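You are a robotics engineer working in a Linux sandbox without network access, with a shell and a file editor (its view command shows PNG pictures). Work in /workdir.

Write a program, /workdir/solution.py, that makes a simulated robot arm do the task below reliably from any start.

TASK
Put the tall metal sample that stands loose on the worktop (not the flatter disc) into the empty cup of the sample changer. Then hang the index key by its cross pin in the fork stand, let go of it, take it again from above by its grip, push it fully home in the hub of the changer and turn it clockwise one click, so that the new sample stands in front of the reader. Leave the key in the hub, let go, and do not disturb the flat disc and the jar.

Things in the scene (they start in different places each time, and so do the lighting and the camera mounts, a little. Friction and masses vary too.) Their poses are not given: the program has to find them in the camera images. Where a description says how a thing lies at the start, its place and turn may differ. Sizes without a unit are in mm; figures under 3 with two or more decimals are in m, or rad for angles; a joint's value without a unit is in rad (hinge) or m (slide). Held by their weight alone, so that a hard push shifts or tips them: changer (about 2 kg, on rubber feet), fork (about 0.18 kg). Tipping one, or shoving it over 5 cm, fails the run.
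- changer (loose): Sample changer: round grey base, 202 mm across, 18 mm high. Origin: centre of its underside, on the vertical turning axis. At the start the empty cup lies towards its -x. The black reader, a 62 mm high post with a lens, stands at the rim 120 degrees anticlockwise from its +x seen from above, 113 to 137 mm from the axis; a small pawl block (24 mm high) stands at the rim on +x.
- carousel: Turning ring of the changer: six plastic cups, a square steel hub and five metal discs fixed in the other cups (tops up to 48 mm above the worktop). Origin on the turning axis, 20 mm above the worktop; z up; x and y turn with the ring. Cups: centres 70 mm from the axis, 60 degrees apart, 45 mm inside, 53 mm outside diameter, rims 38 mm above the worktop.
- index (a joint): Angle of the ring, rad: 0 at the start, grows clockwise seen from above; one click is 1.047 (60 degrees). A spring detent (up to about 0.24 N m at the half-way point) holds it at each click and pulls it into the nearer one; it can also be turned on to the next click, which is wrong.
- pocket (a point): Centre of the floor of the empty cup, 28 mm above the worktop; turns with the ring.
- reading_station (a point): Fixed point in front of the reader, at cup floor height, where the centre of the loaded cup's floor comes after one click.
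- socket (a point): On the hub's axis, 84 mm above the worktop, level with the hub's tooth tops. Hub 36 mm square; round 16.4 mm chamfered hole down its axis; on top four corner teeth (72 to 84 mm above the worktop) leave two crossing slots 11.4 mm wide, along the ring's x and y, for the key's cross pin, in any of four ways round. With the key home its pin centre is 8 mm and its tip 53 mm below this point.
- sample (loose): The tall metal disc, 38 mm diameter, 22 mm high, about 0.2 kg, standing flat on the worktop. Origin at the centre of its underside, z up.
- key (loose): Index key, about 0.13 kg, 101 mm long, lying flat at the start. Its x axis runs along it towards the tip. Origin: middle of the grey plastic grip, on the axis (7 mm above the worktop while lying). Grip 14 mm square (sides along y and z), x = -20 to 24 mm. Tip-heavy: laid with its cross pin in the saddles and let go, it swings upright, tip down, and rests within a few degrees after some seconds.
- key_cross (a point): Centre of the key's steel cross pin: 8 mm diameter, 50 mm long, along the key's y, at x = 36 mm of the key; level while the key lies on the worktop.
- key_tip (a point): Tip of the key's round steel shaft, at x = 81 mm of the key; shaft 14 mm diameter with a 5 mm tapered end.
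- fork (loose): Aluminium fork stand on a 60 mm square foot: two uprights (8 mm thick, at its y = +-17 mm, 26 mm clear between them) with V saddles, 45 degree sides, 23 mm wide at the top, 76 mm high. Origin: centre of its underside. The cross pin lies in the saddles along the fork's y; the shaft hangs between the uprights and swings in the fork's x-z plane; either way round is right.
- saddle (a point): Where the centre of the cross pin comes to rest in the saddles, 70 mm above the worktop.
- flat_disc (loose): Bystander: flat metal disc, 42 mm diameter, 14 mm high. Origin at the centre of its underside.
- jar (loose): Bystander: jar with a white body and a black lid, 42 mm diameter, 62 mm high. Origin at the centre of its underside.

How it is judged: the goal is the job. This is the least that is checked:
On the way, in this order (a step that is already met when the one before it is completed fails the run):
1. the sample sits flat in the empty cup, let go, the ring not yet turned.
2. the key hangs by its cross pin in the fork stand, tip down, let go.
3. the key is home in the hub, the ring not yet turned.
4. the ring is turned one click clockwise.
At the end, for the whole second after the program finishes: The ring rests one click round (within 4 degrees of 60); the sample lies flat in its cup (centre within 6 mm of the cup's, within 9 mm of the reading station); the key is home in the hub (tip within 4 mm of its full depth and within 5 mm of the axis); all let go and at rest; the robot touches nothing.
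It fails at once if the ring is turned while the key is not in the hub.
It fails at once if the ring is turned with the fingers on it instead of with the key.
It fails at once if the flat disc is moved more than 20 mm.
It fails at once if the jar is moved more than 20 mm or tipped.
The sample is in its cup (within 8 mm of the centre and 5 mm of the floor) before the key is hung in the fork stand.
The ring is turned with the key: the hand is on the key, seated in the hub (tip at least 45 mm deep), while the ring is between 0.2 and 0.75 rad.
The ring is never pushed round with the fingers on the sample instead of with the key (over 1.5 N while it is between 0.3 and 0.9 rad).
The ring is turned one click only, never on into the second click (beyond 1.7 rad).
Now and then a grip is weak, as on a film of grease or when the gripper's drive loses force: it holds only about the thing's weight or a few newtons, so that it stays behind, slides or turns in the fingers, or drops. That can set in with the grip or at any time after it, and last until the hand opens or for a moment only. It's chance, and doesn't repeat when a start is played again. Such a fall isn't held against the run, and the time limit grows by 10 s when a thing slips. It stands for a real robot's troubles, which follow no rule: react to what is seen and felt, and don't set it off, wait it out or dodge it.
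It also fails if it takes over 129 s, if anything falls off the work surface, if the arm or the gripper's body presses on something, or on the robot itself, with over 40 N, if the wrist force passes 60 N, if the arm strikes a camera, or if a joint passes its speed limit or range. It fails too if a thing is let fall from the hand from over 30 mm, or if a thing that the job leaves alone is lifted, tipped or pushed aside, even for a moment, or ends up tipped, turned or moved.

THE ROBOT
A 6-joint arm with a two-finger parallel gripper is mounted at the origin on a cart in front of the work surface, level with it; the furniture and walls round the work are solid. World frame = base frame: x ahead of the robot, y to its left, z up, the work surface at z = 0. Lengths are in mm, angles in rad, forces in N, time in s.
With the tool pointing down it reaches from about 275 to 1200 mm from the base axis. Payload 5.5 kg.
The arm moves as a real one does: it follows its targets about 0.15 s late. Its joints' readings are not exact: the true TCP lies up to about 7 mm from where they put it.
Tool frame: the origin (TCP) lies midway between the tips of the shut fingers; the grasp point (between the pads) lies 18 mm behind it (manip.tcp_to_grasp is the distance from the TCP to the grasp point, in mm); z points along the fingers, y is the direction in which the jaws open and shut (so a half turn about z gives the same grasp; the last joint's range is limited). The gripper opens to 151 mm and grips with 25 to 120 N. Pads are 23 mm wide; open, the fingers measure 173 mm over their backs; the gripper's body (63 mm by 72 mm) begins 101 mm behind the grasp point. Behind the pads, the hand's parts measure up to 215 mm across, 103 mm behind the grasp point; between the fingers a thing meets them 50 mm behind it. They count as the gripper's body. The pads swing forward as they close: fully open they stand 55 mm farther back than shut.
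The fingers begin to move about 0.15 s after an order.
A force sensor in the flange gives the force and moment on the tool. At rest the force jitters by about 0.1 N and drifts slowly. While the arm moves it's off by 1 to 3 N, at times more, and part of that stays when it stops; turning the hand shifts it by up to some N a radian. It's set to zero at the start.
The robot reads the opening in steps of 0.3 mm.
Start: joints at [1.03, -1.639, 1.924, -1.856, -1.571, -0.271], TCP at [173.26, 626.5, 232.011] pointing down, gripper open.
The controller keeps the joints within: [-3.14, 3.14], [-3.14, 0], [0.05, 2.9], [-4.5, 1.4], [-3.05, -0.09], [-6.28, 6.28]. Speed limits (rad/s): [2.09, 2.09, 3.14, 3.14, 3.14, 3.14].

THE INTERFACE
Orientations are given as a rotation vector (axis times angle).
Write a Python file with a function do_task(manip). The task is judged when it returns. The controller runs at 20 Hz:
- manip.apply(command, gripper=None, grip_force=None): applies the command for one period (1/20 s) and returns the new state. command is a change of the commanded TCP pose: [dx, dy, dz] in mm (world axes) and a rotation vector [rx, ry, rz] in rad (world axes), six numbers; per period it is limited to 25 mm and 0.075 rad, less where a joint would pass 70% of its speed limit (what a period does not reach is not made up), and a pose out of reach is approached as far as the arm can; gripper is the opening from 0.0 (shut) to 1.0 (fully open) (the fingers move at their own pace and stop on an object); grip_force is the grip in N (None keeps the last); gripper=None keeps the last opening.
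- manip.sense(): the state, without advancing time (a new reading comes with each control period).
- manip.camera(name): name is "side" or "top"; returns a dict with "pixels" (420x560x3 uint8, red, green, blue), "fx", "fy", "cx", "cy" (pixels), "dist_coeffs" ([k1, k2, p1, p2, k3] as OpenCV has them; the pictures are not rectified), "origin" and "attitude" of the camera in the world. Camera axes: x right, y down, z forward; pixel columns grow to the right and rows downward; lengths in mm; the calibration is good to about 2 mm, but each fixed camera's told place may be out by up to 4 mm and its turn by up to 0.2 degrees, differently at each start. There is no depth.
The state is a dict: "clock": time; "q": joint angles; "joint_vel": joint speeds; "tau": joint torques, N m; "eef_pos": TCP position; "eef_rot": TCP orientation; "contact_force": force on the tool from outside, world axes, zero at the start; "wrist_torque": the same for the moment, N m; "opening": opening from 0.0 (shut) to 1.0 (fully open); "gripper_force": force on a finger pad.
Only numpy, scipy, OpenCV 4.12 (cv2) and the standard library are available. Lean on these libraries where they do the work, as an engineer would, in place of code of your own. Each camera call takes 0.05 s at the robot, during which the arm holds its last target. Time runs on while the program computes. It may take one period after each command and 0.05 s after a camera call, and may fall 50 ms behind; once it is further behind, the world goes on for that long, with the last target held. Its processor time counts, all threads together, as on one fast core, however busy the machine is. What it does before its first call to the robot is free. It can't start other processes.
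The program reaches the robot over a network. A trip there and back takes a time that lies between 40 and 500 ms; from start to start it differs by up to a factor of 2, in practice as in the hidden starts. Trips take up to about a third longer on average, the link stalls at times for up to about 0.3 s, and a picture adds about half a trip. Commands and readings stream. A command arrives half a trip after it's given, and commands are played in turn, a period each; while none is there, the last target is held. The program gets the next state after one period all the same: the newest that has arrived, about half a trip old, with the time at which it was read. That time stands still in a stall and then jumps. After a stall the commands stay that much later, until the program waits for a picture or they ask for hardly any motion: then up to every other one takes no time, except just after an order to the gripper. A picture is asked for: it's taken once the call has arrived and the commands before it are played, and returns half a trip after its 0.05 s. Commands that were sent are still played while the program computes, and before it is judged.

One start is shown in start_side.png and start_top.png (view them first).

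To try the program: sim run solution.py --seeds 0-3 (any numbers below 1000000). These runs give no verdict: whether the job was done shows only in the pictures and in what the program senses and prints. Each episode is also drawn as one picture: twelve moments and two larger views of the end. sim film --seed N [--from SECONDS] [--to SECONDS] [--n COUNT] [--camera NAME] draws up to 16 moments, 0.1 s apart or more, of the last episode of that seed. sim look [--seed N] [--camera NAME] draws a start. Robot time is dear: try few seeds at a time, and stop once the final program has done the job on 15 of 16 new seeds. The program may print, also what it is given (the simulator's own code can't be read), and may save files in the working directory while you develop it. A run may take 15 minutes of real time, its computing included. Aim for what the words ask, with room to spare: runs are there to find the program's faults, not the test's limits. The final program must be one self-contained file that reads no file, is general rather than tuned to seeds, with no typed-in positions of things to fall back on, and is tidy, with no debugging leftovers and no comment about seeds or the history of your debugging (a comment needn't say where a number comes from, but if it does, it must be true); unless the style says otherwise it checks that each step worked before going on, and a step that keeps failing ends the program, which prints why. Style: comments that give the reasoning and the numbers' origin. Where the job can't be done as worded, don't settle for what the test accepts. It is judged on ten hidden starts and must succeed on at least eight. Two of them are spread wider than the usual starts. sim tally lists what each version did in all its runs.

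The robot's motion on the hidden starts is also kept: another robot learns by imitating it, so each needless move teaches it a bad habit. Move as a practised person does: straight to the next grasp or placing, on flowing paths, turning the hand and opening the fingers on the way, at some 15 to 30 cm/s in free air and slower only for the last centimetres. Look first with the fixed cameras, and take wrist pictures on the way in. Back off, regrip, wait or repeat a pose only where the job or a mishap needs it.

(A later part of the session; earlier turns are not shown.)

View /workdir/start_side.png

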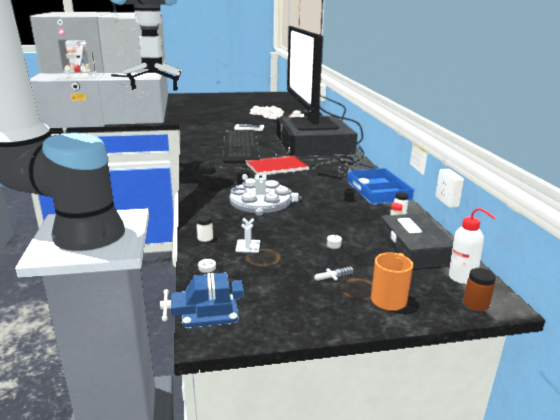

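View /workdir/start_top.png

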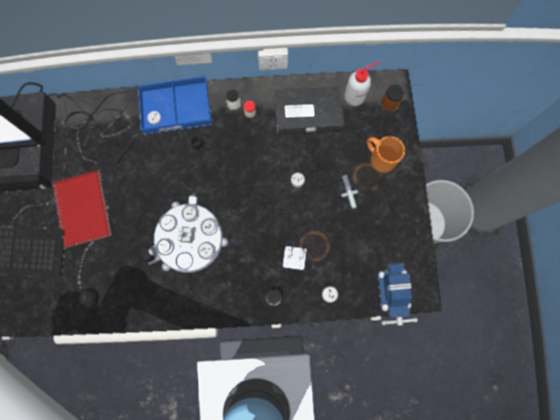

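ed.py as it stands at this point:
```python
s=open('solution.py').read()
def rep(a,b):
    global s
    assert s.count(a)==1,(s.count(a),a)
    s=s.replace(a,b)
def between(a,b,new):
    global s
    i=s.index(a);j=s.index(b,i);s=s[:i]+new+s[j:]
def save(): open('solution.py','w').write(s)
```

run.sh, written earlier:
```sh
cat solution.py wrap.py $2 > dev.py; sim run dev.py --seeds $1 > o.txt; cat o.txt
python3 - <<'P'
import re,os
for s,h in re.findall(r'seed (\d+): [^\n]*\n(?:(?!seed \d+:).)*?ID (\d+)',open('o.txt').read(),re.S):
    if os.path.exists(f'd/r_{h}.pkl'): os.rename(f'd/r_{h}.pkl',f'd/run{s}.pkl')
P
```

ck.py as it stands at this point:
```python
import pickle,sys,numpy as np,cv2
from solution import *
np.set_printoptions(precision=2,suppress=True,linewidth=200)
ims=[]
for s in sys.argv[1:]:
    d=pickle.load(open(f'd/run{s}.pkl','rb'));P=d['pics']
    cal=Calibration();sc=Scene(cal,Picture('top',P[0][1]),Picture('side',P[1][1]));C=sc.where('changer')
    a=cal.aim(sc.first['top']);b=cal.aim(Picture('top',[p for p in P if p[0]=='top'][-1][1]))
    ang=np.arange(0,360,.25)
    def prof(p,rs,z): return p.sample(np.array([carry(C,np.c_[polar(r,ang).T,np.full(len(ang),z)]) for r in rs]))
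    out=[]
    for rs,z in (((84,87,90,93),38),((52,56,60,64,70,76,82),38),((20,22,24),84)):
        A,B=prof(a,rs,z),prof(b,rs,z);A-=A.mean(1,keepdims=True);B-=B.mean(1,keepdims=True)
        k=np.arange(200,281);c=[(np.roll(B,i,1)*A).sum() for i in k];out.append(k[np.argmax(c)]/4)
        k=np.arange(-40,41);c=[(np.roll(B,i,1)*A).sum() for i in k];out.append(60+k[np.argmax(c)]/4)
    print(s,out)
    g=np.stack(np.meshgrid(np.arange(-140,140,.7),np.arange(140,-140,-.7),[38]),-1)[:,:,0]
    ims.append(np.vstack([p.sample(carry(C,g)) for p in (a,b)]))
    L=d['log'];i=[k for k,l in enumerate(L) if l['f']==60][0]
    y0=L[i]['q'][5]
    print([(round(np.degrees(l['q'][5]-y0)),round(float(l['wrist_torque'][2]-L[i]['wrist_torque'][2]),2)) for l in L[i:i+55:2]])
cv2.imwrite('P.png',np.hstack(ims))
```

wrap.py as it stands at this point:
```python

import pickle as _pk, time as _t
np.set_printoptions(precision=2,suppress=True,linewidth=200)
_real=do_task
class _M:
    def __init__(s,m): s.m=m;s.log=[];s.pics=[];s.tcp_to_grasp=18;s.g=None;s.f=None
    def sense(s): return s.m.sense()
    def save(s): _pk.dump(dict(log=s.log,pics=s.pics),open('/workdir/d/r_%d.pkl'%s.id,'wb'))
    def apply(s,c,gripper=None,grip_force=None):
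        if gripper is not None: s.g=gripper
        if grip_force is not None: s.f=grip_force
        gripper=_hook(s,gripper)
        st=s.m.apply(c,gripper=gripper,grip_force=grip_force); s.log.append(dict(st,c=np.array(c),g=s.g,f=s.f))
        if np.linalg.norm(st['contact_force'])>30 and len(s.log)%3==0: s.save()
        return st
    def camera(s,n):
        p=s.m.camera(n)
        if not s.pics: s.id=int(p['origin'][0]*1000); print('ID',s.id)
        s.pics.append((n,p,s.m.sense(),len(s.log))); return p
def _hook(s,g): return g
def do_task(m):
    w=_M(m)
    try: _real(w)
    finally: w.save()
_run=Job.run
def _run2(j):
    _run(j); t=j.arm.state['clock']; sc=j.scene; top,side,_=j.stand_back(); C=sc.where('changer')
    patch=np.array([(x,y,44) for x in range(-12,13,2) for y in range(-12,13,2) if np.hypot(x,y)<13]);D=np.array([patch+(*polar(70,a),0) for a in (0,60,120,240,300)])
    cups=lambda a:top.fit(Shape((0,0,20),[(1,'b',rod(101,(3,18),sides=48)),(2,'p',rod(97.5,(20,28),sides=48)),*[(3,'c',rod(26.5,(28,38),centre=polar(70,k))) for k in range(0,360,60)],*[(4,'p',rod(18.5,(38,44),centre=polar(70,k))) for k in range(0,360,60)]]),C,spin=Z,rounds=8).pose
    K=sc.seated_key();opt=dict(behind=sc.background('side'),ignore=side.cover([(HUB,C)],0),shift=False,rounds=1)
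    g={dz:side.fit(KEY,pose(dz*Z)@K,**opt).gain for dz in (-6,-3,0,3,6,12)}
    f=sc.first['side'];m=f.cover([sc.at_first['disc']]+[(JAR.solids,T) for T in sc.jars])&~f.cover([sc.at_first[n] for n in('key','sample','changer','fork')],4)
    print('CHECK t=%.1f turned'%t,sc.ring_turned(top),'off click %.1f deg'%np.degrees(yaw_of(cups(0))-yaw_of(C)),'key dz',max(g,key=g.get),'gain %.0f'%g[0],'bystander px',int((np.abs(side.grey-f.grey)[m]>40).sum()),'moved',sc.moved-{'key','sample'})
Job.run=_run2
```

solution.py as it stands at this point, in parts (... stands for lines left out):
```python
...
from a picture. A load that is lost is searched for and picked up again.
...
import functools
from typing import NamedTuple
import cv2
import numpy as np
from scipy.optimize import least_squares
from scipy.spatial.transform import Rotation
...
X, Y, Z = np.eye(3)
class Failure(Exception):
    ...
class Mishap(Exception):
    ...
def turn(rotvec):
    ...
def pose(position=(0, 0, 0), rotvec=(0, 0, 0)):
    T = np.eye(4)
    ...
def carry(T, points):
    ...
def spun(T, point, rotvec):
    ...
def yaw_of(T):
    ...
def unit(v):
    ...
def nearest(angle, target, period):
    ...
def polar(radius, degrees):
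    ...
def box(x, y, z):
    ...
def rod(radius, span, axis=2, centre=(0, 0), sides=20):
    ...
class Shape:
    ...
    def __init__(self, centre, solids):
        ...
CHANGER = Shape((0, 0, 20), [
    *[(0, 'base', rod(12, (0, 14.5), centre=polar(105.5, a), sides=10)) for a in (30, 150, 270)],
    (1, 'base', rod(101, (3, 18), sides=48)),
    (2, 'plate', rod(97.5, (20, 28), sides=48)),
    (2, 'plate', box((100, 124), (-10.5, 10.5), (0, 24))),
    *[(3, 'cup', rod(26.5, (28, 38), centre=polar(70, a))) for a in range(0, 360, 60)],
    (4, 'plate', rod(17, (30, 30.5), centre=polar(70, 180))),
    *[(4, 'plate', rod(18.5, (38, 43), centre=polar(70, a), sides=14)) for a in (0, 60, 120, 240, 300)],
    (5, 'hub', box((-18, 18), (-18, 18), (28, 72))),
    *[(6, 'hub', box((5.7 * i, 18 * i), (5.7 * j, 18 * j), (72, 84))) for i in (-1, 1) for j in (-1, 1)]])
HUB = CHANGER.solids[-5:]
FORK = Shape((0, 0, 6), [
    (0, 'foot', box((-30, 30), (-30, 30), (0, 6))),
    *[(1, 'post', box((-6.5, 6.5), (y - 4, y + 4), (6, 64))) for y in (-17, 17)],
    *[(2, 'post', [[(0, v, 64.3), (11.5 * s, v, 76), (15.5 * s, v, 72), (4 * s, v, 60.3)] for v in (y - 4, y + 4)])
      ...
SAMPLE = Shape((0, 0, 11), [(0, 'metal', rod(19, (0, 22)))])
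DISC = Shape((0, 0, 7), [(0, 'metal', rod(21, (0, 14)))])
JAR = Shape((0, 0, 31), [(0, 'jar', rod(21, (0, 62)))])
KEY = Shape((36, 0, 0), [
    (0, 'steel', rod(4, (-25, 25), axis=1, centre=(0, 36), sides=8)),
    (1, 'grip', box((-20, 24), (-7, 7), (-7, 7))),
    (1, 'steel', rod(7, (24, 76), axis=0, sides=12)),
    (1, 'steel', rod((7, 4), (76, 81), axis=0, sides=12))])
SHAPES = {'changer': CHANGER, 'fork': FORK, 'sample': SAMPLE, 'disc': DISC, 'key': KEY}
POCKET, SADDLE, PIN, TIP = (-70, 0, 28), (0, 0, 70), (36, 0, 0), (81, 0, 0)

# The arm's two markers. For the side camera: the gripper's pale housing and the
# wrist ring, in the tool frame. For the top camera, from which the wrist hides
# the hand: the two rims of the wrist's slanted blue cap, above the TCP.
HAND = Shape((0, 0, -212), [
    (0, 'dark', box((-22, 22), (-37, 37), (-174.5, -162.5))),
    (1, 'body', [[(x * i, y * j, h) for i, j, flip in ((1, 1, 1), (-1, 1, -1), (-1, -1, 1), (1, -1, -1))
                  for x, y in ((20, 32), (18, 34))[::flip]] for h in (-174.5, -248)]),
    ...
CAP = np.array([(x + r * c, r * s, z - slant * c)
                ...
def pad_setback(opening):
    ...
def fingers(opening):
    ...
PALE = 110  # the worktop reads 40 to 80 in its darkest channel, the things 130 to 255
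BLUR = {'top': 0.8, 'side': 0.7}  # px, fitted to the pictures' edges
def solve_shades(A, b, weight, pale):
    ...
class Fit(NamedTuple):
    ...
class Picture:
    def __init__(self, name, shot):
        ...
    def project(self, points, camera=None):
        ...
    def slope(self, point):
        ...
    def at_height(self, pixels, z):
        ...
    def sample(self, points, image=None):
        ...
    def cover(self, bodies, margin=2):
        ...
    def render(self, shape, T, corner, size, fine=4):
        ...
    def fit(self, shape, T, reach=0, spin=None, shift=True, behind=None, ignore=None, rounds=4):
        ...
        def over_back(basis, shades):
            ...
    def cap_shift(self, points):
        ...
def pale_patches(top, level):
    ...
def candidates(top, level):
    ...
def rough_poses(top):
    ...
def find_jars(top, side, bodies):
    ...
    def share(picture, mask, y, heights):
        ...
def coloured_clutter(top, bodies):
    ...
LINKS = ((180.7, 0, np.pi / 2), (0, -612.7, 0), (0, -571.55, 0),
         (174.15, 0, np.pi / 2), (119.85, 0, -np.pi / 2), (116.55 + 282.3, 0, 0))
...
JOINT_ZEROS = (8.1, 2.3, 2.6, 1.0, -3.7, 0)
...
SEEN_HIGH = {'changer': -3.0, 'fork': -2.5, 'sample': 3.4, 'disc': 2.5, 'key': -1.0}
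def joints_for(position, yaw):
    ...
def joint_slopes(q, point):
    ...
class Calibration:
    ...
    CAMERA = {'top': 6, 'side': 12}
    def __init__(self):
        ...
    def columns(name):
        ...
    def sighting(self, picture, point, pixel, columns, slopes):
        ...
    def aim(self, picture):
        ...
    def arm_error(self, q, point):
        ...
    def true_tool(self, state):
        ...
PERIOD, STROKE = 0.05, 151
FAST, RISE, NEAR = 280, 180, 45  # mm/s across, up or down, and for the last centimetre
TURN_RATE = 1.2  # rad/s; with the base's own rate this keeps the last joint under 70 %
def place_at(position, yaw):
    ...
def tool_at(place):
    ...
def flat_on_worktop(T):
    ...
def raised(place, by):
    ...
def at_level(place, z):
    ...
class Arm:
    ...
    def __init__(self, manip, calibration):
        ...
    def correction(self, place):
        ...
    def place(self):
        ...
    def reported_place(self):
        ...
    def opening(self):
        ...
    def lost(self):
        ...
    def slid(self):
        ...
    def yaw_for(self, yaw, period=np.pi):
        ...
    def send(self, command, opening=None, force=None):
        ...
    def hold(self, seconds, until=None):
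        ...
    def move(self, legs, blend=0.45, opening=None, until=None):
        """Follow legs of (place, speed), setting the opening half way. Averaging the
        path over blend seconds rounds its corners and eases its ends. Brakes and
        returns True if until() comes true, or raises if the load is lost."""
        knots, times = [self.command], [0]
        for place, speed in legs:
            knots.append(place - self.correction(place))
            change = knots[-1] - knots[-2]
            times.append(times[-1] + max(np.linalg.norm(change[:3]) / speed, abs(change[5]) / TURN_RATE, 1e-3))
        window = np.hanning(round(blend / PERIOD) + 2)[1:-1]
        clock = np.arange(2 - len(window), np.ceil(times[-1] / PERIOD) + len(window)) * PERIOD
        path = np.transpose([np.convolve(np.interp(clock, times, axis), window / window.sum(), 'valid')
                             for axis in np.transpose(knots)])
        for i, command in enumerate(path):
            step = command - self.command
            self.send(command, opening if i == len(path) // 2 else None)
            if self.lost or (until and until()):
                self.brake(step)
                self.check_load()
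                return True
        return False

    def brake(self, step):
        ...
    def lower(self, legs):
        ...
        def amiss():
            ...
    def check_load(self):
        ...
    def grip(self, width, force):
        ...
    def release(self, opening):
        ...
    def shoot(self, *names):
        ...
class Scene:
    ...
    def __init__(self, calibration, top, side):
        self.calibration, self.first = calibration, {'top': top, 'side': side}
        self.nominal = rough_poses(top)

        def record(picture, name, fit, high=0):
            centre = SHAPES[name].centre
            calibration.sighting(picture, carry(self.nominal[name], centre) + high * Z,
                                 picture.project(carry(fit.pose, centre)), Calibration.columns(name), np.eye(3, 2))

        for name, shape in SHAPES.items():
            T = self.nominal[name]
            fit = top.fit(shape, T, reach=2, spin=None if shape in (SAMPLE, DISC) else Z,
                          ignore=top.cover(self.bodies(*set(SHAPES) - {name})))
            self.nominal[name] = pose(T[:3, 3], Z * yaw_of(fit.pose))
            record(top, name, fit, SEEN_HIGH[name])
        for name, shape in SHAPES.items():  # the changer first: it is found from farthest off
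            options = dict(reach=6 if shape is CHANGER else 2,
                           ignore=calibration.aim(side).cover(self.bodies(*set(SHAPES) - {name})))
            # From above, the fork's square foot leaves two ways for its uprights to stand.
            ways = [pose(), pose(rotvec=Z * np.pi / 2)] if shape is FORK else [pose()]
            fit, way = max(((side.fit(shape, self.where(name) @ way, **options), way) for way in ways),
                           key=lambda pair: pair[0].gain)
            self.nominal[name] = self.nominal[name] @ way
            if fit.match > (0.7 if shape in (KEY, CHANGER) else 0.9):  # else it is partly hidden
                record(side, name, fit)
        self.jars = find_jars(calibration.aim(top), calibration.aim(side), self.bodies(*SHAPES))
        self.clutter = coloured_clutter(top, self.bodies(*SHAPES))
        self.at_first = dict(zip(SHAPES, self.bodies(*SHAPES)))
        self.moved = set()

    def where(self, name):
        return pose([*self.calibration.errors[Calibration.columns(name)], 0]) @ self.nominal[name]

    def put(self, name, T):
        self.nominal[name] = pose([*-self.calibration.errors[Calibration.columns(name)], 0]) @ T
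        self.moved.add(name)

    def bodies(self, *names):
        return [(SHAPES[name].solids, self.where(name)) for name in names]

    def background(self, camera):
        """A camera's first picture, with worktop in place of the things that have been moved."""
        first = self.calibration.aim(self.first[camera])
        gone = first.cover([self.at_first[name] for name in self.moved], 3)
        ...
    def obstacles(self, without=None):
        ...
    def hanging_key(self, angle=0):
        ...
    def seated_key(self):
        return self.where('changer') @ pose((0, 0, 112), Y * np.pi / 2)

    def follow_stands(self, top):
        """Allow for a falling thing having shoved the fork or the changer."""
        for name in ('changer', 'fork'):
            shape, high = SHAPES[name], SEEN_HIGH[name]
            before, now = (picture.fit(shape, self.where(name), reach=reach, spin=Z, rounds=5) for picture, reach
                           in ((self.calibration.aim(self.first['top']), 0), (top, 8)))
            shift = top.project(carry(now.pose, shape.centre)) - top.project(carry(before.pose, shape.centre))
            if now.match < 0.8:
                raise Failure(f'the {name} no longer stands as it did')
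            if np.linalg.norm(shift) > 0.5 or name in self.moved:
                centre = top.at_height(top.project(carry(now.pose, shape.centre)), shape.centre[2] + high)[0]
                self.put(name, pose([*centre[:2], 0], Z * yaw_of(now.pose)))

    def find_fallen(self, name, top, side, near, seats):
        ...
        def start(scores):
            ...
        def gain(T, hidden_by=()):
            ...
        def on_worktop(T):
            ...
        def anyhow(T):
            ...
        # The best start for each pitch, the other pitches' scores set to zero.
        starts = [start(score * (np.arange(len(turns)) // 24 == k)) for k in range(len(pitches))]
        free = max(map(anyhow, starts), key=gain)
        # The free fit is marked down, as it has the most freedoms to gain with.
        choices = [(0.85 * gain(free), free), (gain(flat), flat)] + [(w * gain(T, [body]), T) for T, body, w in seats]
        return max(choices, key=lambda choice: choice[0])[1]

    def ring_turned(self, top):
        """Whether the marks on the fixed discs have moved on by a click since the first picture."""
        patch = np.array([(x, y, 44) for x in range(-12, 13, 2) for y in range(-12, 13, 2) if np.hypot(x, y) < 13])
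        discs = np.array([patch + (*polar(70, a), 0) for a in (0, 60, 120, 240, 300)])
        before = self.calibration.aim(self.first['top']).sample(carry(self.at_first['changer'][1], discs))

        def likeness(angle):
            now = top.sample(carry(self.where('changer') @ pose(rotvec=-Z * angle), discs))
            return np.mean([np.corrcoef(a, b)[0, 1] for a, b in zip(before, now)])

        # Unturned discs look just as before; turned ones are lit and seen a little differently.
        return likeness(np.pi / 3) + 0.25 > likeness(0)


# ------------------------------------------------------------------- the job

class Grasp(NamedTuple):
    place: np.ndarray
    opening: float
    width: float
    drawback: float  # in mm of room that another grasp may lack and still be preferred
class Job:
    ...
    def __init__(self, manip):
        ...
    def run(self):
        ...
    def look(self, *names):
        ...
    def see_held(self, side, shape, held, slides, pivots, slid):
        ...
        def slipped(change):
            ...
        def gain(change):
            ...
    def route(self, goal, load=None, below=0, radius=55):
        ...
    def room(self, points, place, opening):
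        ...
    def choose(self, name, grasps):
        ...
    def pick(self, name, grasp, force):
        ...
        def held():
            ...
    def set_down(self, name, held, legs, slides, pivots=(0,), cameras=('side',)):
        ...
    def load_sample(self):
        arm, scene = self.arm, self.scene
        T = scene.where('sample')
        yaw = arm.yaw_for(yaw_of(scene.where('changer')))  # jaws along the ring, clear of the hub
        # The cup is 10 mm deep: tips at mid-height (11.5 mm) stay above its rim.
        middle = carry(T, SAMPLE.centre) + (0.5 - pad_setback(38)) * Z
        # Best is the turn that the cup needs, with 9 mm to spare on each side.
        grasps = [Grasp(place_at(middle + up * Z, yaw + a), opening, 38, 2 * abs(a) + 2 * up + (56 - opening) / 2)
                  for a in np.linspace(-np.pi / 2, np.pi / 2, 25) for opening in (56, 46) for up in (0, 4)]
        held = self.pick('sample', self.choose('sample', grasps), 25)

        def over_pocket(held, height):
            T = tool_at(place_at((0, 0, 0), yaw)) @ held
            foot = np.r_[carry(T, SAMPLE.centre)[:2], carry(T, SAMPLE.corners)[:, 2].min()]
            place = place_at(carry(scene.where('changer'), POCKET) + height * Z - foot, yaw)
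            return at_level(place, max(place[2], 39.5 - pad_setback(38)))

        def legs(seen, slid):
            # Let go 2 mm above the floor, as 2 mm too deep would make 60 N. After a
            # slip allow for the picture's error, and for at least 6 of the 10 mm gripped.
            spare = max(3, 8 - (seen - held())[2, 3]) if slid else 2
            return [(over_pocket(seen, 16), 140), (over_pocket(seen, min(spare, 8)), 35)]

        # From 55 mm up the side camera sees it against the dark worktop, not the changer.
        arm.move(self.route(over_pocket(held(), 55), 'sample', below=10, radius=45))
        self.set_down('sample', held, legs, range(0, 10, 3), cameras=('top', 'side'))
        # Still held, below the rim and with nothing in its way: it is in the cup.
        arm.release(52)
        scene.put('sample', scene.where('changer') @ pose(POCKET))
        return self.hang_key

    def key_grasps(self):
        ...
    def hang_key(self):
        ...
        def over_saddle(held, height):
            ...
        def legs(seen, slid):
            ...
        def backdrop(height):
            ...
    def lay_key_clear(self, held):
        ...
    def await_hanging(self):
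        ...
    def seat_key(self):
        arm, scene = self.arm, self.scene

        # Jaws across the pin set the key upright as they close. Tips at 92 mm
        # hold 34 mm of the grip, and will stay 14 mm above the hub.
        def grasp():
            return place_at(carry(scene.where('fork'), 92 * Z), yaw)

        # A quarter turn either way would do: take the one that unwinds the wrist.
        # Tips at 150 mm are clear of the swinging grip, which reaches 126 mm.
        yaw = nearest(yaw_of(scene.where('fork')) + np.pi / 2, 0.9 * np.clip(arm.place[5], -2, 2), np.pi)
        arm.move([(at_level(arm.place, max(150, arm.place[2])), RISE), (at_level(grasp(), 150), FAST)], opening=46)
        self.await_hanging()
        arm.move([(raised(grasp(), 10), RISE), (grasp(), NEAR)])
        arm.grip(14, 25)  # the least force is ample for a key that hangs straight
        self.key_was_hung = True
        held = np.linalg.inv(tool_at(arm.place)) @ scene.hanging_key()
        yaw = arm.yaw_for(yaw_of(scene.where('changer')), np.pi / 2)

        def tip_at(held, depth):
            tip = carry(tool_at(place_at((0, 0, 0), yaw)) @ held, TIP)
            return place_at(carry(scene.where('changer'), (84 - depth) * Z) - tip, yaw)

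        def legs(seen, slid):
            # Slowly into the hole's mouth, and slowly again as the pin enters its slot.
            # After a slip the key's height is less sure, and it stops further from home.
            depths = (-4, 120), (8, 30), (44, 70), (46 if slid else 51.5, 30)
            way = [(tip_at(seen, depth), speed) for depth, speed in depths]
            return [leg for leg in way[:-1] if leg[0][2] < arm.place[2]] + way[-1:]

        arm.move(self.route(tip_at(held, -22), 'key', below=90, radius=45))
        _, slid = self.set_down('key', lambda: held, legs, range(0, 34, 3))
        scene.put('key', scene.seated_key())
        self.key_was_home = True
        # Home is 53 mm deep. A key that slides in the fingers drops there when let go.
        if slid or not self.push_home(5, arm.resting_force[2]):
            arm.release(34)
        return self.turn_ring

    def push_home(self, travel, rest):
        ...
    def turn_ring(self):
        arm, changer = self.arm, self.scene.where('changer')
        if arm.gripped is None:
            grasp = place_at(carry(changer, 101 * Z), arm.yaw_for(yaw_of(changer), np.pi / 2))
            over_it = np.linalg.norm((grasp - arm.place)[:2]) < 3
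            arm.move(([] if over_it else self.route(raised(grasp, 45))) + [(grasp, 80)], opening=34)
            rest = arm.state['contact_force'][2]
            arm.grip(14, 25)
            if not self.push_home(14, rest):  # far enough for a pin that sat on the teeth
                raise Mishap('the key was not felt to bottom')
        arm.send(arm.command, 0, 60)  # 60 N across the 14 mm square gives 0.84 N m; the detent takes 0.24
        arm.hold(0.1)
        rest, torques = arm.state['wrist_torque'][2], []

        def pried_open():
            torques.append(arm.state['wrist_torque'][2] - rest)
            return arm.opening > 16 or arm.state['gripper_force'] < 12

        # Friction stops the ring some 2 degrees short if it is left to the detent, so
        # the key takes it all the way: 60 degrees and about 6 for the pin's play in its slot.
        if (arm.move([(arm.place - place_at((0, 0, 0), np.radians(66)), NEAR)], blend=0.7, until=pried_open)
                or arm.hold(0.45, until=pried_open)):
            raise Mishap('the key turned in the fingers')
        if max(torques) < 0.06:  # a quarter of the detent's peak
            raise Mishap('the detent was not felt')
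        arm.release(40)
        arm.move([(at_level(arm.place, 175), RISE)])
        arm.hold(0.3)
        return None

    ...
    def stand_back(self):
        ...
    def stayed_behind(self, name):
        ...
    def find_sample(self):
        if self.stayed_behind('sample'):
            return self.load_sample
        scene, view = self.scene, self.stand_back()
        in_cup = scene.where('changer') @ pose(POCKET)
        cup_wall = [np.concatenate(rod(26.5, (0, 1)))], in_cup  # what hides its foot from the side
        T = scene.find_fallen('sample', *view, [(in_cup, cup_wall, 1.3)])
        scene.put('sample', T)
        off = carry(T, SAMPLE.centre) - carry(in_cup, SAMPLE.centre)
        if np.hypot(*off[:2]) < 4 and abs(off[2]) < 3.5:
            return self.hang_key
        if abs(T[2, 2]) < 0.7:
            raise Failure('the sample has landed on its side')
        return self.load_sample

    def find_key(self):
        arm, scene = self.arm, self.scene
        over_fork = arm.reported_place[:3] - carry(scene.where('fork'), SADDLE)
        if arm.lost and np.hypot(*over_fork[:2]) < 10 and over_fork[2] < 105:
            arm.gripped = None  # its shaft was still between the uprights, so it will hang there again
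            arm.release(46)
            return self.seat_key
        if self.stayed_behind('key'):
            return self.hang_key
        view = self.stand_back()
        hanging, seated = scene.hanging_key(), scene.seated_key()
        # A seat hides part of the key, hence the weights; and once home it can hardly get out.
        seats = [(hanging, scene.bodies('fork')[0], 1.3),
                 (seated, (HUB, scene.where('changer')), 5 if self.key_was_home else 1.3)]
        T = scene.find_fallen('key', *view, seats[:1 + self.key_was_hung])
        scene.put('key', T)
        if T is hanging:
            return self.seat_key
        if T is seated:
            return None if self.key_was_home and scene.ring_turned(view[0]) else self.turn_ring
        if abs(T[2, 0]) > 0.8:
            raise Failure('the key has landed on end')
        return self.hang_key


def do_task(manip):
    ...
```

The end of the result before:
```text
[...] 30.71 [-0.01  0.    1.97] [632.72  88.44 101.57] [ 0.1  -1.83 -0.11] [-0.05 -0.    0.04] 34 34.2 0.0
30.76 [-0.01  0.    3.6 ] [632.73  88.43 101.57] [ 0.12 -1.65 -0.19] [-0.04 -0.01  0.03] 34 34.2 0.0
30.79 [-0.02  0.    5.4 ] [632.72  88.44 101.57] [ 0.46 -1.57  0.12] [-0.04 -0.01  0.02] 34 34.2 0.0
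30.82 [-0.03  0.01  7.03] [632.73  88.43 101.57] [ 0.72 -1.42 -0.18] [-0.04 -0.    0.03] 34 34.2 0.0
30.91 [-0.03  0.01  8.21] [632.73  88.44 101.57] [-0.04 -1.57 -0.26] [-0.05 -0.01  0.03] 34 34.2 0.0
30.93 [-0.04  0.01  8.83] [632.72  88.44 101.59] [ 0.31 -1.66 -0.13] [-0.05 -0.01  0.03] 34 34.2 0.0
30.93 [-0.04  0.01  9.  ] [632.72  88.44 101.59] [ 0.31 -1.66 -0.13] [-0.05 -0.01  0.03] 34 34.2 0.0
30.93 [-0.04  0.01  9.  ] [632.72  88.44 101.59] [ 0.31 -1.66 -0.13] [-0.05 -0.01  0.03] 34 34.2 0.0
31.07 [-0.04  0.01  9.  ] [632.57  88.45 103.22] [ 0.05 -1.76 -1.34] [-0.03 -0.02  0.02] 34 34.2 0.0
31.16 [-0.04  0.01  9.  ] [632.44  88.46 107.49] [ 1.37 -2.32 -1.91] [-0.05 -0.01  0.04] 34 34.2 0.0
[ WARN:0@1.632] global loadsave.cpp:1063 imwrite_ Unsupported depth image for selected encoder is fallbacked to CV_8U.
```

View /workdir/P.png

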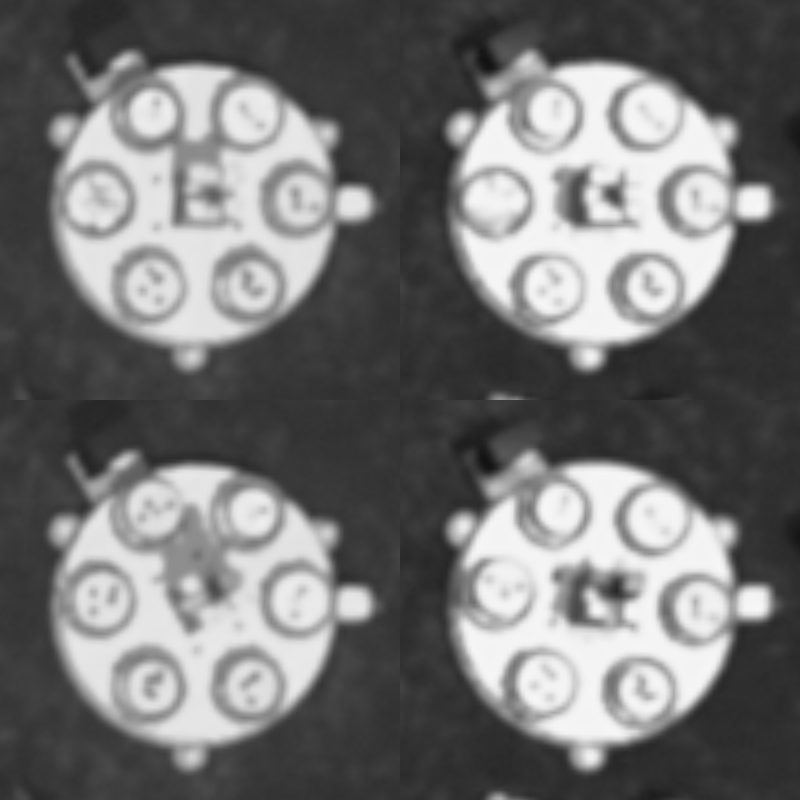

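```bash
cd /workdir && python3 - <<'P'
import ed
ed.between("    def ring_turned(self, top):","# ------------------------------------------------------------------- the job",'''    def ring_angle(self, top):
        """How far the ring has turned clockwise since the first picture. The cups' rims
        give the angle within a click; the marks on the fixed discs tell which click."""
        first = self.calibration.aim(self.first['top'])
        rims = np.array([[(*polar(r, a), 38) for a in range(360)] for r in range(52, 95, 6)])
        patch = np.array([(x, y, 44) for x in range(-12, 13, 2) for y in range(-12, 13, 2) if np.hypot(x, y) < 13])
        marks = np.array([patch + (*polar(70, a), 0) for a in (0, 60, 120, 240, 300)])

        def likeness(points, angle):
            before = first.sample(carry(self.at_first['changer'][1], points))
            now = top.sample(carry(self.where('changer') @ pose(rotvec=-Z * angle), points))
            return np.mean([np.corrcoef(a, b)[0, 1] for a, b in zip(before, now)])

        angle = max(np.radians(np.arange(-10, 50, 0.5)), key=lambda angle: likeness(rims, angle))
        # Unturned discs look much as before; turned ones are lit and seen a little differently.
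        print(likeness(marks, angle + CLICK), likeness(marks, angle))
        onward = angle < CLICK / 4 and likeness(marks, angle + CLICK) + 0.15 > likeness(marks, angle)
        return angle + CLICK * onward


''')
ed.rep("POCKET, SADDLE, PIN, TIP = (-70, 0, 28), (0, 0, 70), (36, 0, 0), (81, 0, 0)\n","POCKET, SADDLE, PIN, TIP = (-70, 0, 28), (0, 0, 70), (36, 0, 0), (81, 0, 0)\nCLICK = np.pi / 3\n")
ed.save()
P
cat > ck2.py <<'P'
import pickle,sys,numpy as np,cv2,time
from solution import *
for s in sys.argv[1:]:
    d=pickle.load(open(f'd/run{s}.pkl','rb'));P=d['pics']
    cal=Calibration();sc=Scene(cal,Picture('top',P[0][1]),Picture('side',P[1][1]))
    for p in P[2:]:
        if p[0]=='top' and p[2]['eef_pos'][1]>500:
            t=time.time();a=sc.ring_angle(cal.aim(Picture('top',p[1])));print('   ',s,round(p[2]['clock']),round(np.degrees(a),1),round(time.time()-t,2))
P
python3 ck2.py 5 6 7 9 10 26 27 28 29 30 31
```

```text
0.21237013494806503 0.9995929438272654
    5 14 0.0 0.14
0.20993826760520765 0.999554325896959
    5 27 0.0 0.14
0.19040943788797496 0.9993231443593826
    6 23 0.0 0.15
0.08921170409126007 0.9993723306340343
    7 33 0.0 0.15
0.09238027570151737 0.9993258193586343
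    7 48 0.0 0.14
0.10101182206809134 0.972805241496794
    9 14 1.5 0.15
0.9493383275977528 0.23027092056568788
    9 52 60.0 0.14
0.1766303402521053 0.9790005192345632
    10 36 2.0 0.14
0.1780417088920517 0.9778226044668891
    10 45 2.0 0.14
0.1771913062359581 0.9782912569526083
    10 54 2.0 0.15
0.1782938726233032 0.9784416404001318
    10 64 2.0 0.14
0.925328224326263 0.17504187484984146
    26 49 59.0 0.15
0.911938225035701 0.18024479505943472
    27 39 58.5 0.14
0.8924837543323292 0.13200609397009552
    28 39 58.5 0.15
0.9439701208074753 0.19234423433968065
    29 39 59.5 0.13
0.0906896230393309 0.999341278917802
    30 38 0.0 0.14
0.9618524052791975 0.13316295997746846
    30 53 60.0 0.14
0.2246067059858548 0.9600102176610381
    31 35 5.0 0.14
0.22349839569477487 0.9597583148397442
    31 39 5.0 0.14
```

```bash
cd /workdir && python3 - <<'P'
import ed
ed.between("        # Unturned discs look much as before","\n\n\n# ------------------------------------------------------------------- the job","""        return max((angle, angle + CLICK), key=lambda angle: likeness(marks, angle))""")
ed.rep("        self.moved = set()\n","        self.moved, self.turned = set(), 0\n")
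ed.rep("""    def bodies(self, *names):
""","""    def ring(self):
        return self.where('changer') @ pose(rotvec=-Z * self.turned)

    def bodies(self, *names):
""")
ed.rep("return self.where('changer') @ pose((0, 0, 112), Y * np.pi / 2)","return self.ring() @ pose((0, 0, 112), Y * np.pi / 2)")
ed.rep('"""Allow for a falling thing having shoved the fork or the changer."""','"""Allow for a mishap having shoved the fork or the changer, or left the ring part turned."""')
ed.rep("""                self.put(name, pose([*centre[:2], 0], Z * yaw_of(now.pose)))
""","""                self.put(name, pose([*centre[:2], 0], Z * yaw_of(now.pose)))
        self.turned = self.ring_angle(top)
""")
ed.rep("yaw = arm.yaw_for(yaw_of(scene.where('changer')))  #","yaw = arm.yaw_for(yaw_of(scene.ring()))  #")
ed.rep("carry(scene.where('changer'), POCKET) + height","carry(scene.ring(), POCKET) + height")
ed.rep("scene.put('sample', scene.where('changer') @ pose(POCKET))","scene.put('sample', scene.ring() @ pose(POCKET))")
ed.rep("yaw = arm.yaw_for(yaw_of(scene.where('changer')), np.pi / 2)","yaw = arm.yaw_for(yaw_of(scene.ring()), np.pi / 2)")
ed.rep("carry(scene.where('changer'), (84 - depth) * Z)","carry(scene.ring(), (84 - depth) * Z)")
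ed.rep("in_cup = scene.where('changer') @ pose(POCKET)","in_cup = scene.ring() @ pose(POCKET)")
ed.rep("arm, changer = self.arm, self.scene.where('changer')\n","arm, ring, left = self.arm, self.scene.ring(), CLICK - self.scene.turned\n")
ed.rep("place_at(carry(changer, 101 * Z), arm.yaw_for(yaw_of(changer), np.pi / 2))","place_at(carry(ring, 101 * Z), arm.yaw_for(yaw_of(ring), np.pi / 2))")
ed.between("        # Friction stops the ring some 2","            raise Mishap('the key turned","""        # Left to the detent, the ring sticks up to 5 degrees off its click. So the key
        # takes it all the way, and about 6 degrees more for the pin's play in its slot.
        sweep = place_at((0, 0, 0), left + np.sign(left) * np.radians(6))
        if arm.move([(arm.place - sweep, NEAR)], blend=0.7, until=pried_open) or arm.hold(0.45, until=pried_open):
""")
ed.rep("if max(torques) < 0.06:  #","if left > CLICK / 2 and max(torques) < 0.06:  #")
ed.rep("return None if self.key_was_home and scene.ring_turned(view[0]) else self.turn_ring","return None if abs(scene.turned - CLICK) < np.radians(2) else self.turn_ring")
ed.rep("        view = self.stand_back()\n        hanging","        view = self.stand_back()\n        hanging")
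ed.save()
w=open('wrap.py').read().replace("sc.ring_turned(top),'off click %.1f deg'%np.degrees(yaw_of(cups(0))-yaw_of(C))","np.degrees(sc.turned)");open('wrap.py','w').write(w)
P
sed -n '/def ring_angle/,/^class Grasp/p' solution.py; bash run.sh 31 hook.py; echo TICK=21 >> hook.py; bash run.sh 31 hook.py
```

```text
    def ring_angle(self, top):
        """How far the ring has turned clockwise since the first picture. The cups' rims
        give the angle within a click; the marks on the fixed discs tell which click."""
        first = self.calibration.aim(self.first['top'])
        rims = np.array([[(*polar(r, a), 38) for a in range(360)] for r in range(52, 95, 6)])
        patch = np.array([(x, y, 44) for x in range(-12, 13, 2) for y in range(-12, 13, 2) if np.hypot(x, y) < 13])
        marks = np.array([patch + (*polar(70, a), 0) for a in (0, 60, 120, 240, 300)])

        def likeness(points, angle):
            before = first.sample(carry(self.at_first['changer'][1], points))
            now = top.sample(carry(self.where('changer') @ pose(rotvec=-Z * angle), points))
            return np.mean([np.corrcoef(a, b)[0, 1] for a, b in zip(before, now)])

        angle = max(np.radians(np.arange(-10, 50, 0.5)), key=lambda angle: likeness(rims, angle))
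        return max((angle, angle + CLICK), key=lambda angle: likeness(marks, angle))


# ------------------------------------------------------------------- the job

class Grasp(NamedTuple):
seed 31: ran (51.73 s, 1.41 s of it while the program computed)
  peaks (forces smoothed over 0.04 s; joint_speed as a share of its limit): {'wrist_N': 14.14, 'joint_speed': 0.47}
  printed:
    ID 268473
    DROP 29.825
    30.3 s, turn_ring: the key turned in the fingers
    CHECK t=45.1 turned 64.0 key dz -3 gain 19 bystander px 0 moved set()
    Done: the sample is loaded and the ring is one click round.
seed 31 drawn, picture: /workdir/pics/film_67_31.png
1 run
seed 31: ran (50.78 s, 1.35 s of it while the program computed)
  peaks (forces smoothed over 0.04 s; joint_speed as a share of its limit): {'wrist_N': 12.55, 'joint_speed': 0.47}
  printed:
    ID 268473
    DROP 29.725
    30.2 s, turn_ring: the key turned in the fingers
    CHECK t=44.2 turned 62.0 key dz -3 gain 19 bystander px 0 moved set()
    Done: the sample is loaded and the ring is one click round.
seed 31 drawn, picture: /workdir/pics/film_68_31.png
1 run
```

```bash
cd /workdir && python3 - <<'P'
import pickle,numpy as np
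L=pickle.load(open('d/run31.pkl','rb'))['log']
I=[k for k in range(1,len(L)) if L[k]['f']==60 and L[k-1]['f']!=60]
for i in I:
    y0=L[i]['q'][5]
    print(np.degrees(L[i]['q'][0]-y0),[(round(np.degrees(l['q'][5]-y0)),round(float(l['wrist_torque'][2]-L[i]['wrist_torque'][2]),2)) for l in L[i:i+50]])
P
python3 ck2.py 31
```

```text
87.27195243180437 [(0, 0.0), (0, -0.01), (0, 0.0), (0, 0.0), (0, 0.01), (0, -0.0), (0, -0.0), (0, 0.0), (0, 0.02), (0, 0.01), (0, 0.0), (0, 0.01), (0, -0.0), (0, 0.01), (1, 0.01), (1, 0.02), (3, 0.01), (5, 0.04), (6, 0.08), (9, 0.19), (11, 0.19), (14, 0.16), (17, 0.18), (20, 0.22), (24, 0.27), (27, 0.29), (30, 0.33), (33, 0.34), (36, 0.32), (41, 0.16), (43, 0.03), (47, 0.05), (51, 0.05), (54, 0.04), (56, 0.05), (58, 0.04), (60, 0.04), (62, 0.05), (63, 0.04), (64, 0.05), (64, 0.05), (65, 0.05), (65, 0.05), (65, 0.05), (65, 0.05), (65, 0.05), (65, 0.05), (65, 0.05), (65, 0.04), (65, 0.05)]
30.77294026506379 [(0, 0.0), (0, 0.0), (0, 0.01), (0, 0.01), (0, 0.01), (0, 0.0), (0, 0.01), (0, 0.02), (0, 0.02), (0, 0.02), (0, 0.02), (0, 0.02), (0, 0.01), (0, 0.03), (1, 0.04), (1, 0.04), (2, 0.06), (3, 0.06), (4, 0.08), (5, 0.06), (6, 0.07), (7, 0.07), (8, 0.07), (8, 0.05), (9, 0.06), (9, 0.07), (9, 0.07), (9, 0.07), (9, 0.08), (9, 0.07), (9, 0.08), (9, 0.08), (9, 0.07), (9, 0.07), (9, 0.07), (9, 0.08), (9, 0.07), (9, 0.03), (9, 0.02), (9, 0.03), (9, 0.02), (9, 0.01), (9, 0.02), (9, 0.02), (9, 0.02), (9, 0.02), (9, 0.02), (9, 0.02), (9, 0.02), (9, 0.03)]
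    31 35 56.5 0.13
    31 49 62.0 0.13
```

```bash
cd /workdir && python3 - <<'P'
import ed
ed.rep("""            times.append(times[-1] + max(np.linalg.norm(change[:3]) / speed, abs(change[5]) / TURN_RATE, 1e-3))
""","""            rate = min(speed / 90, TURN_RATE)  # a slow leg turns slowly too: NEAR gives 0.5 rad/s
            times.append(times[-1] + max(np.linalg.norm(change[:3]) / speed, abs(change[5]) / rate, 1e-3))
""")
ed.between("        # Left to the detent","            raise Mishap('the key turned","""        # Left to the detent, the ring sticks up to 5 degrees off its click. So the key takes
        # it all the way, plus the pin's 5.5 degrees of play in its slot, and slowly once
        # over the detent's crest, or the ring would coast on ahead of the pin.
        sweep = place_at((0, 0, 0), left + np.sign(left) * np.radians(5.5))
        legs = [(arm.place - sweep / 2, FAST), (arm.place - sweep, NEAR)]
        if arm.move(legs, blend=0.6, until=pried_open) or arm.hold(0.45, until=pried_open):
""")
ed.save()
P
bash run.sh 31-35
```

```text
seed 31: ran (40.01 s, 0.53 s of it while the program computed)
  peaks (forces smoothed over 0.04 s; joint_speed as a share of its limit): {'wrist_N': 11.91, 'joint_speed': 0.47}
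  printed:
    ID 268473
    CHECK t=33.4 turned 62.0 key dz -3 gain 21 bystander px 0 moved set()
    Done: the sample is loaded and the ring is one click round.
seed 32: ran (43.46 s, 0.47 s of it while the program computed)
  peaks (forces smoothed over 0.04 s; joint_speed as a share of its limit): {'wrist_N': 12.1, 'joint_speed': 0.39}
  printed:
    ID 292116
    CHECK t=35.7 turned 62.49999999999999 key dz -3 gain 20 bystander px 0 moved set()
    Done: the sample is loaded and the ring is one click round.
seed 33: ran (44.58 s, 0.53 s of it while the program computed)
  peaks (forces smoothed over 0.04 s; joint_speed as a share of its limit): {'wrist_N': 13.94, 'joint_speed': 0.44}
  printed:
    ID 299260
    CHECK t=36.4 turned 58.99999999999999 key dz -3 gain 38 bystander px 0 moved set()
    Done: the sample is loaded and the ring is one click round.
seed 34: ran (50.29 s, 0.54 s of it while the program computed)
  peaks (forces smoothed over 0.04 s; joint_speed as a share of its limit): {'wrist_N': 15.56, 'joint_speed': 0.39}
  printed:
    ID 300441
    17.6 s, hang_key: the load slipped from the fingers
    CHECK t=42.4 turned 58.99999999999999 key dz -3 gain 15 bystander px 0 moved set()
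    Done: the sample is loaded and the ring is one click round.
seed 35: ran (44.78 s, 0.49 s of it while the program computed)
  peaks (forces smoothed over 0.04 s; joint_speed as a share of its limit): {'wrist_N': 17.25, 'joint_speed': 0.48}
  printed:
    ID 293323
    CHECK t=37.0 turned 59.5 key dz -3 gain 34 bystander px 0 moved set()
    Done: the sample is loaded and the ring is one click round.
seed 31 drawn, picture: /workdir/pics/film_73_31.png
seed 32 drawn, picture: /workdir/pics/film_73_32.png
seed 33 drawn, picture: /workdir/pics/film_73_33.png
seed 34 drawn, picture: /workdir/pics/film_73_34.png
seed 35 drawn, picture: /workdir/pics/film_73_35.png
5 run
```

```bash
cd /workdir && cat > tq.py <<'P'
import pickle,numpy as np,sys,cv2
im=np.full((900,1400,3),255,np.uint8)
for n,s in enumerate(sys.argv[1:]):
    L=pickle.load(open(f'd/run{s}.pkl','rb'))['log']
    i=[k for k in range(1,len(L)) if L[k]['f']==60 and L[k-1]['f']!=60][-1]
    y0=L[i]['q'][5]
    p=np.array([(np.degrees(l['q'][5]-y0),l['wrist_torque'][2]-L[i]['wrist_torque'][2]) for l in L[i:i+70]])
    o=np.array([20+700*(n%2),200+300*(n//2)])
    cv2.line(im,tuple(o.tolist()),(int(o[0])+660,int(o[1])),(0,0,0))
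    for a in range(0,70,5): cv2.line(im,(int(o[0])+a*10,int(o[1])-150),(int(o[0])+a*10,int(o[1])+60),(200,200,200) if a%30 else (0,0,0))
    cv2.polylines(im,[np.int32(o+p*(10,-500))],False,(255,0,0),1)
    for q in p: cv2.circle(im,tuple(np.int32(o+q*(10,-500)).tolist()),2,(0,0,255),-1)
    cv2.putText(im,s,(int(o[0])+10,int(o[1])-160),0,.8,(0,0,0),2)
cv2.imwrite('P.png',im)
P
python3 tq.py 31 32 33 34 35 30
```

View /workdir/P.png

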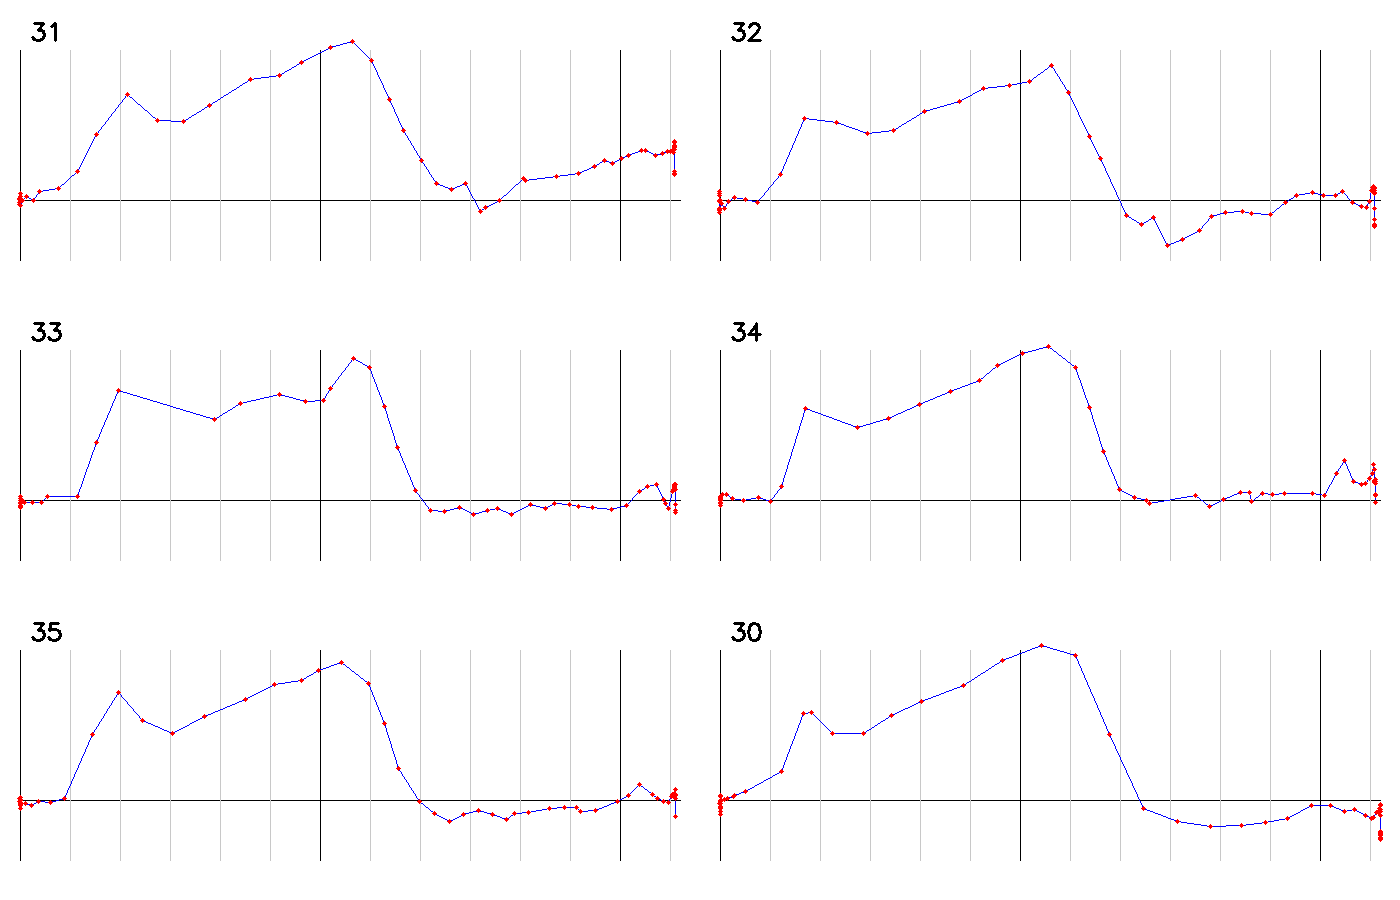

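```bash
cd /workdir && python3 - <<'P'
import ed
ed.between("        # Left to the detent","        legs = [(arm.place - sweep / 2","""        # Left to the detent, the ring sticks up to 5 degrees off its click. So the key takes it
        # all the way, plus the pin's play in its slot (2 to 6 degrees, less the more it is off
        # centre), and slowly once over the detent's crest, lest the ring coast on ahead.
        sweep = place_at((0, 0, 0), left + np.sign(left) * np.radians(4.2))
""")
ed.save()
w=open('wrap.py').read().replace("_run(j); t=","_run(j); j.arm.shoot('top','side'); t=");open('wrap.py','w').write(w)
P
bash run.sh 32,36-38
cat > ev.py <<'P'
import pickle,sys,numpy as np,cv2
from solution import *
ims=[]
for s in sys.argv[1:]:
    d=pickle.load(open(f'd/run{s}.pkl','rb'));P=d['pics']
    cal=Calibration();sc=Scene(cal,Picture('top',P[0][1]),Picture('side',P[1][1]));C=sc.where('changer');print(s,C[:2,3])
    col=[]
    for p in P[-4:-2]:
        q=cal.aim(Picture(p[0],p[1]));u,v=q.project(carry(C,(0,0,30))).astype(int)
        col.append(cv2.resize(q.pixels[v-60:v+60,u-60:u+60,::-1],None,fx=3,fy=3,interpolation=cv2.INTER_CUBIC))
    ims.append(np.vstack(col))
cv2.imwrite('P.png',np.hstack(ims))
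P
python3 ev.py 32 36 37 38
```

View /workdir/P.png

```text
seed 32: stopped at 31.02 s: the force at the wrist passed 60 N (31.02 s, 0.23 s of it while the program computed)
  peaks (forces smoothed over 0.04 s; joint_speed as a share of its limit): {'wrist_N': 60.41, 'joint_speed': 0.39}
  printed:
    ID 292116
seed 36: ran (59.86 s, 1.01 s of it while the program computed)
  peaks (forces smoothed over 0.04 s; joint_speed as a share of its limit): {'wrist_N': 16.82, 'joint_speed': 0.37}
  printed:
    ID 269059
    7.4 s, load_sample: the load slipped from the fingers
    CHECK t=51.8 turned 59.5 key dz -3 gain 27 bystander px 0 moved set()
    Done: the sample is loaded and the ring is one click round.
seed 37: ran (49.38 s, 0.52 s of it while the program computed)
  peaks (forces smoothed over 0.04 s; joint_speed as a share of its limit): {'wrist_N': 14.36, 'joint_speed': 0.39}
  printed:
    ID 301475
    16.8 s, hang_key: the load slipped from the fingers
    CHECK t=42.7 turned 57.99999999999999 key dz -3 gain 31 bystander px 0 moved set()
    Done: the sample is loaded and the ring is one click round.
seed 38: ran (43.83 s, 0.57 s of it while the program computed)
  peaks (forces smoothed over 0.04 s; joint_speed as a share of its limit): {'wrist_N': 13.04, 'joint_speed': 0.39}
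  printed:
    ID 281211
    CHECK t=37.4 turned 57.5 key dz -3 gain 15 bystander px 0 moved set()
    Done: the sample is loaded and the ring is one click round.
seed 32 drawn, picture: /workdir/pics/film_77_32.png
seed 36 drawn, picture: /workdir/pics/film_77_36.png
seed 37 drawn, picture: /workdir/pics/film_77_37.png
seed 38 drawn, picture: /workdir/pics/film_77_38.png
4 run
32 [525.20273068 196.57886275]
36 [557.21660564 189.66359407]
37 [481.42493452 141.45612746]
38 [487.66848007 181.34088161]
```

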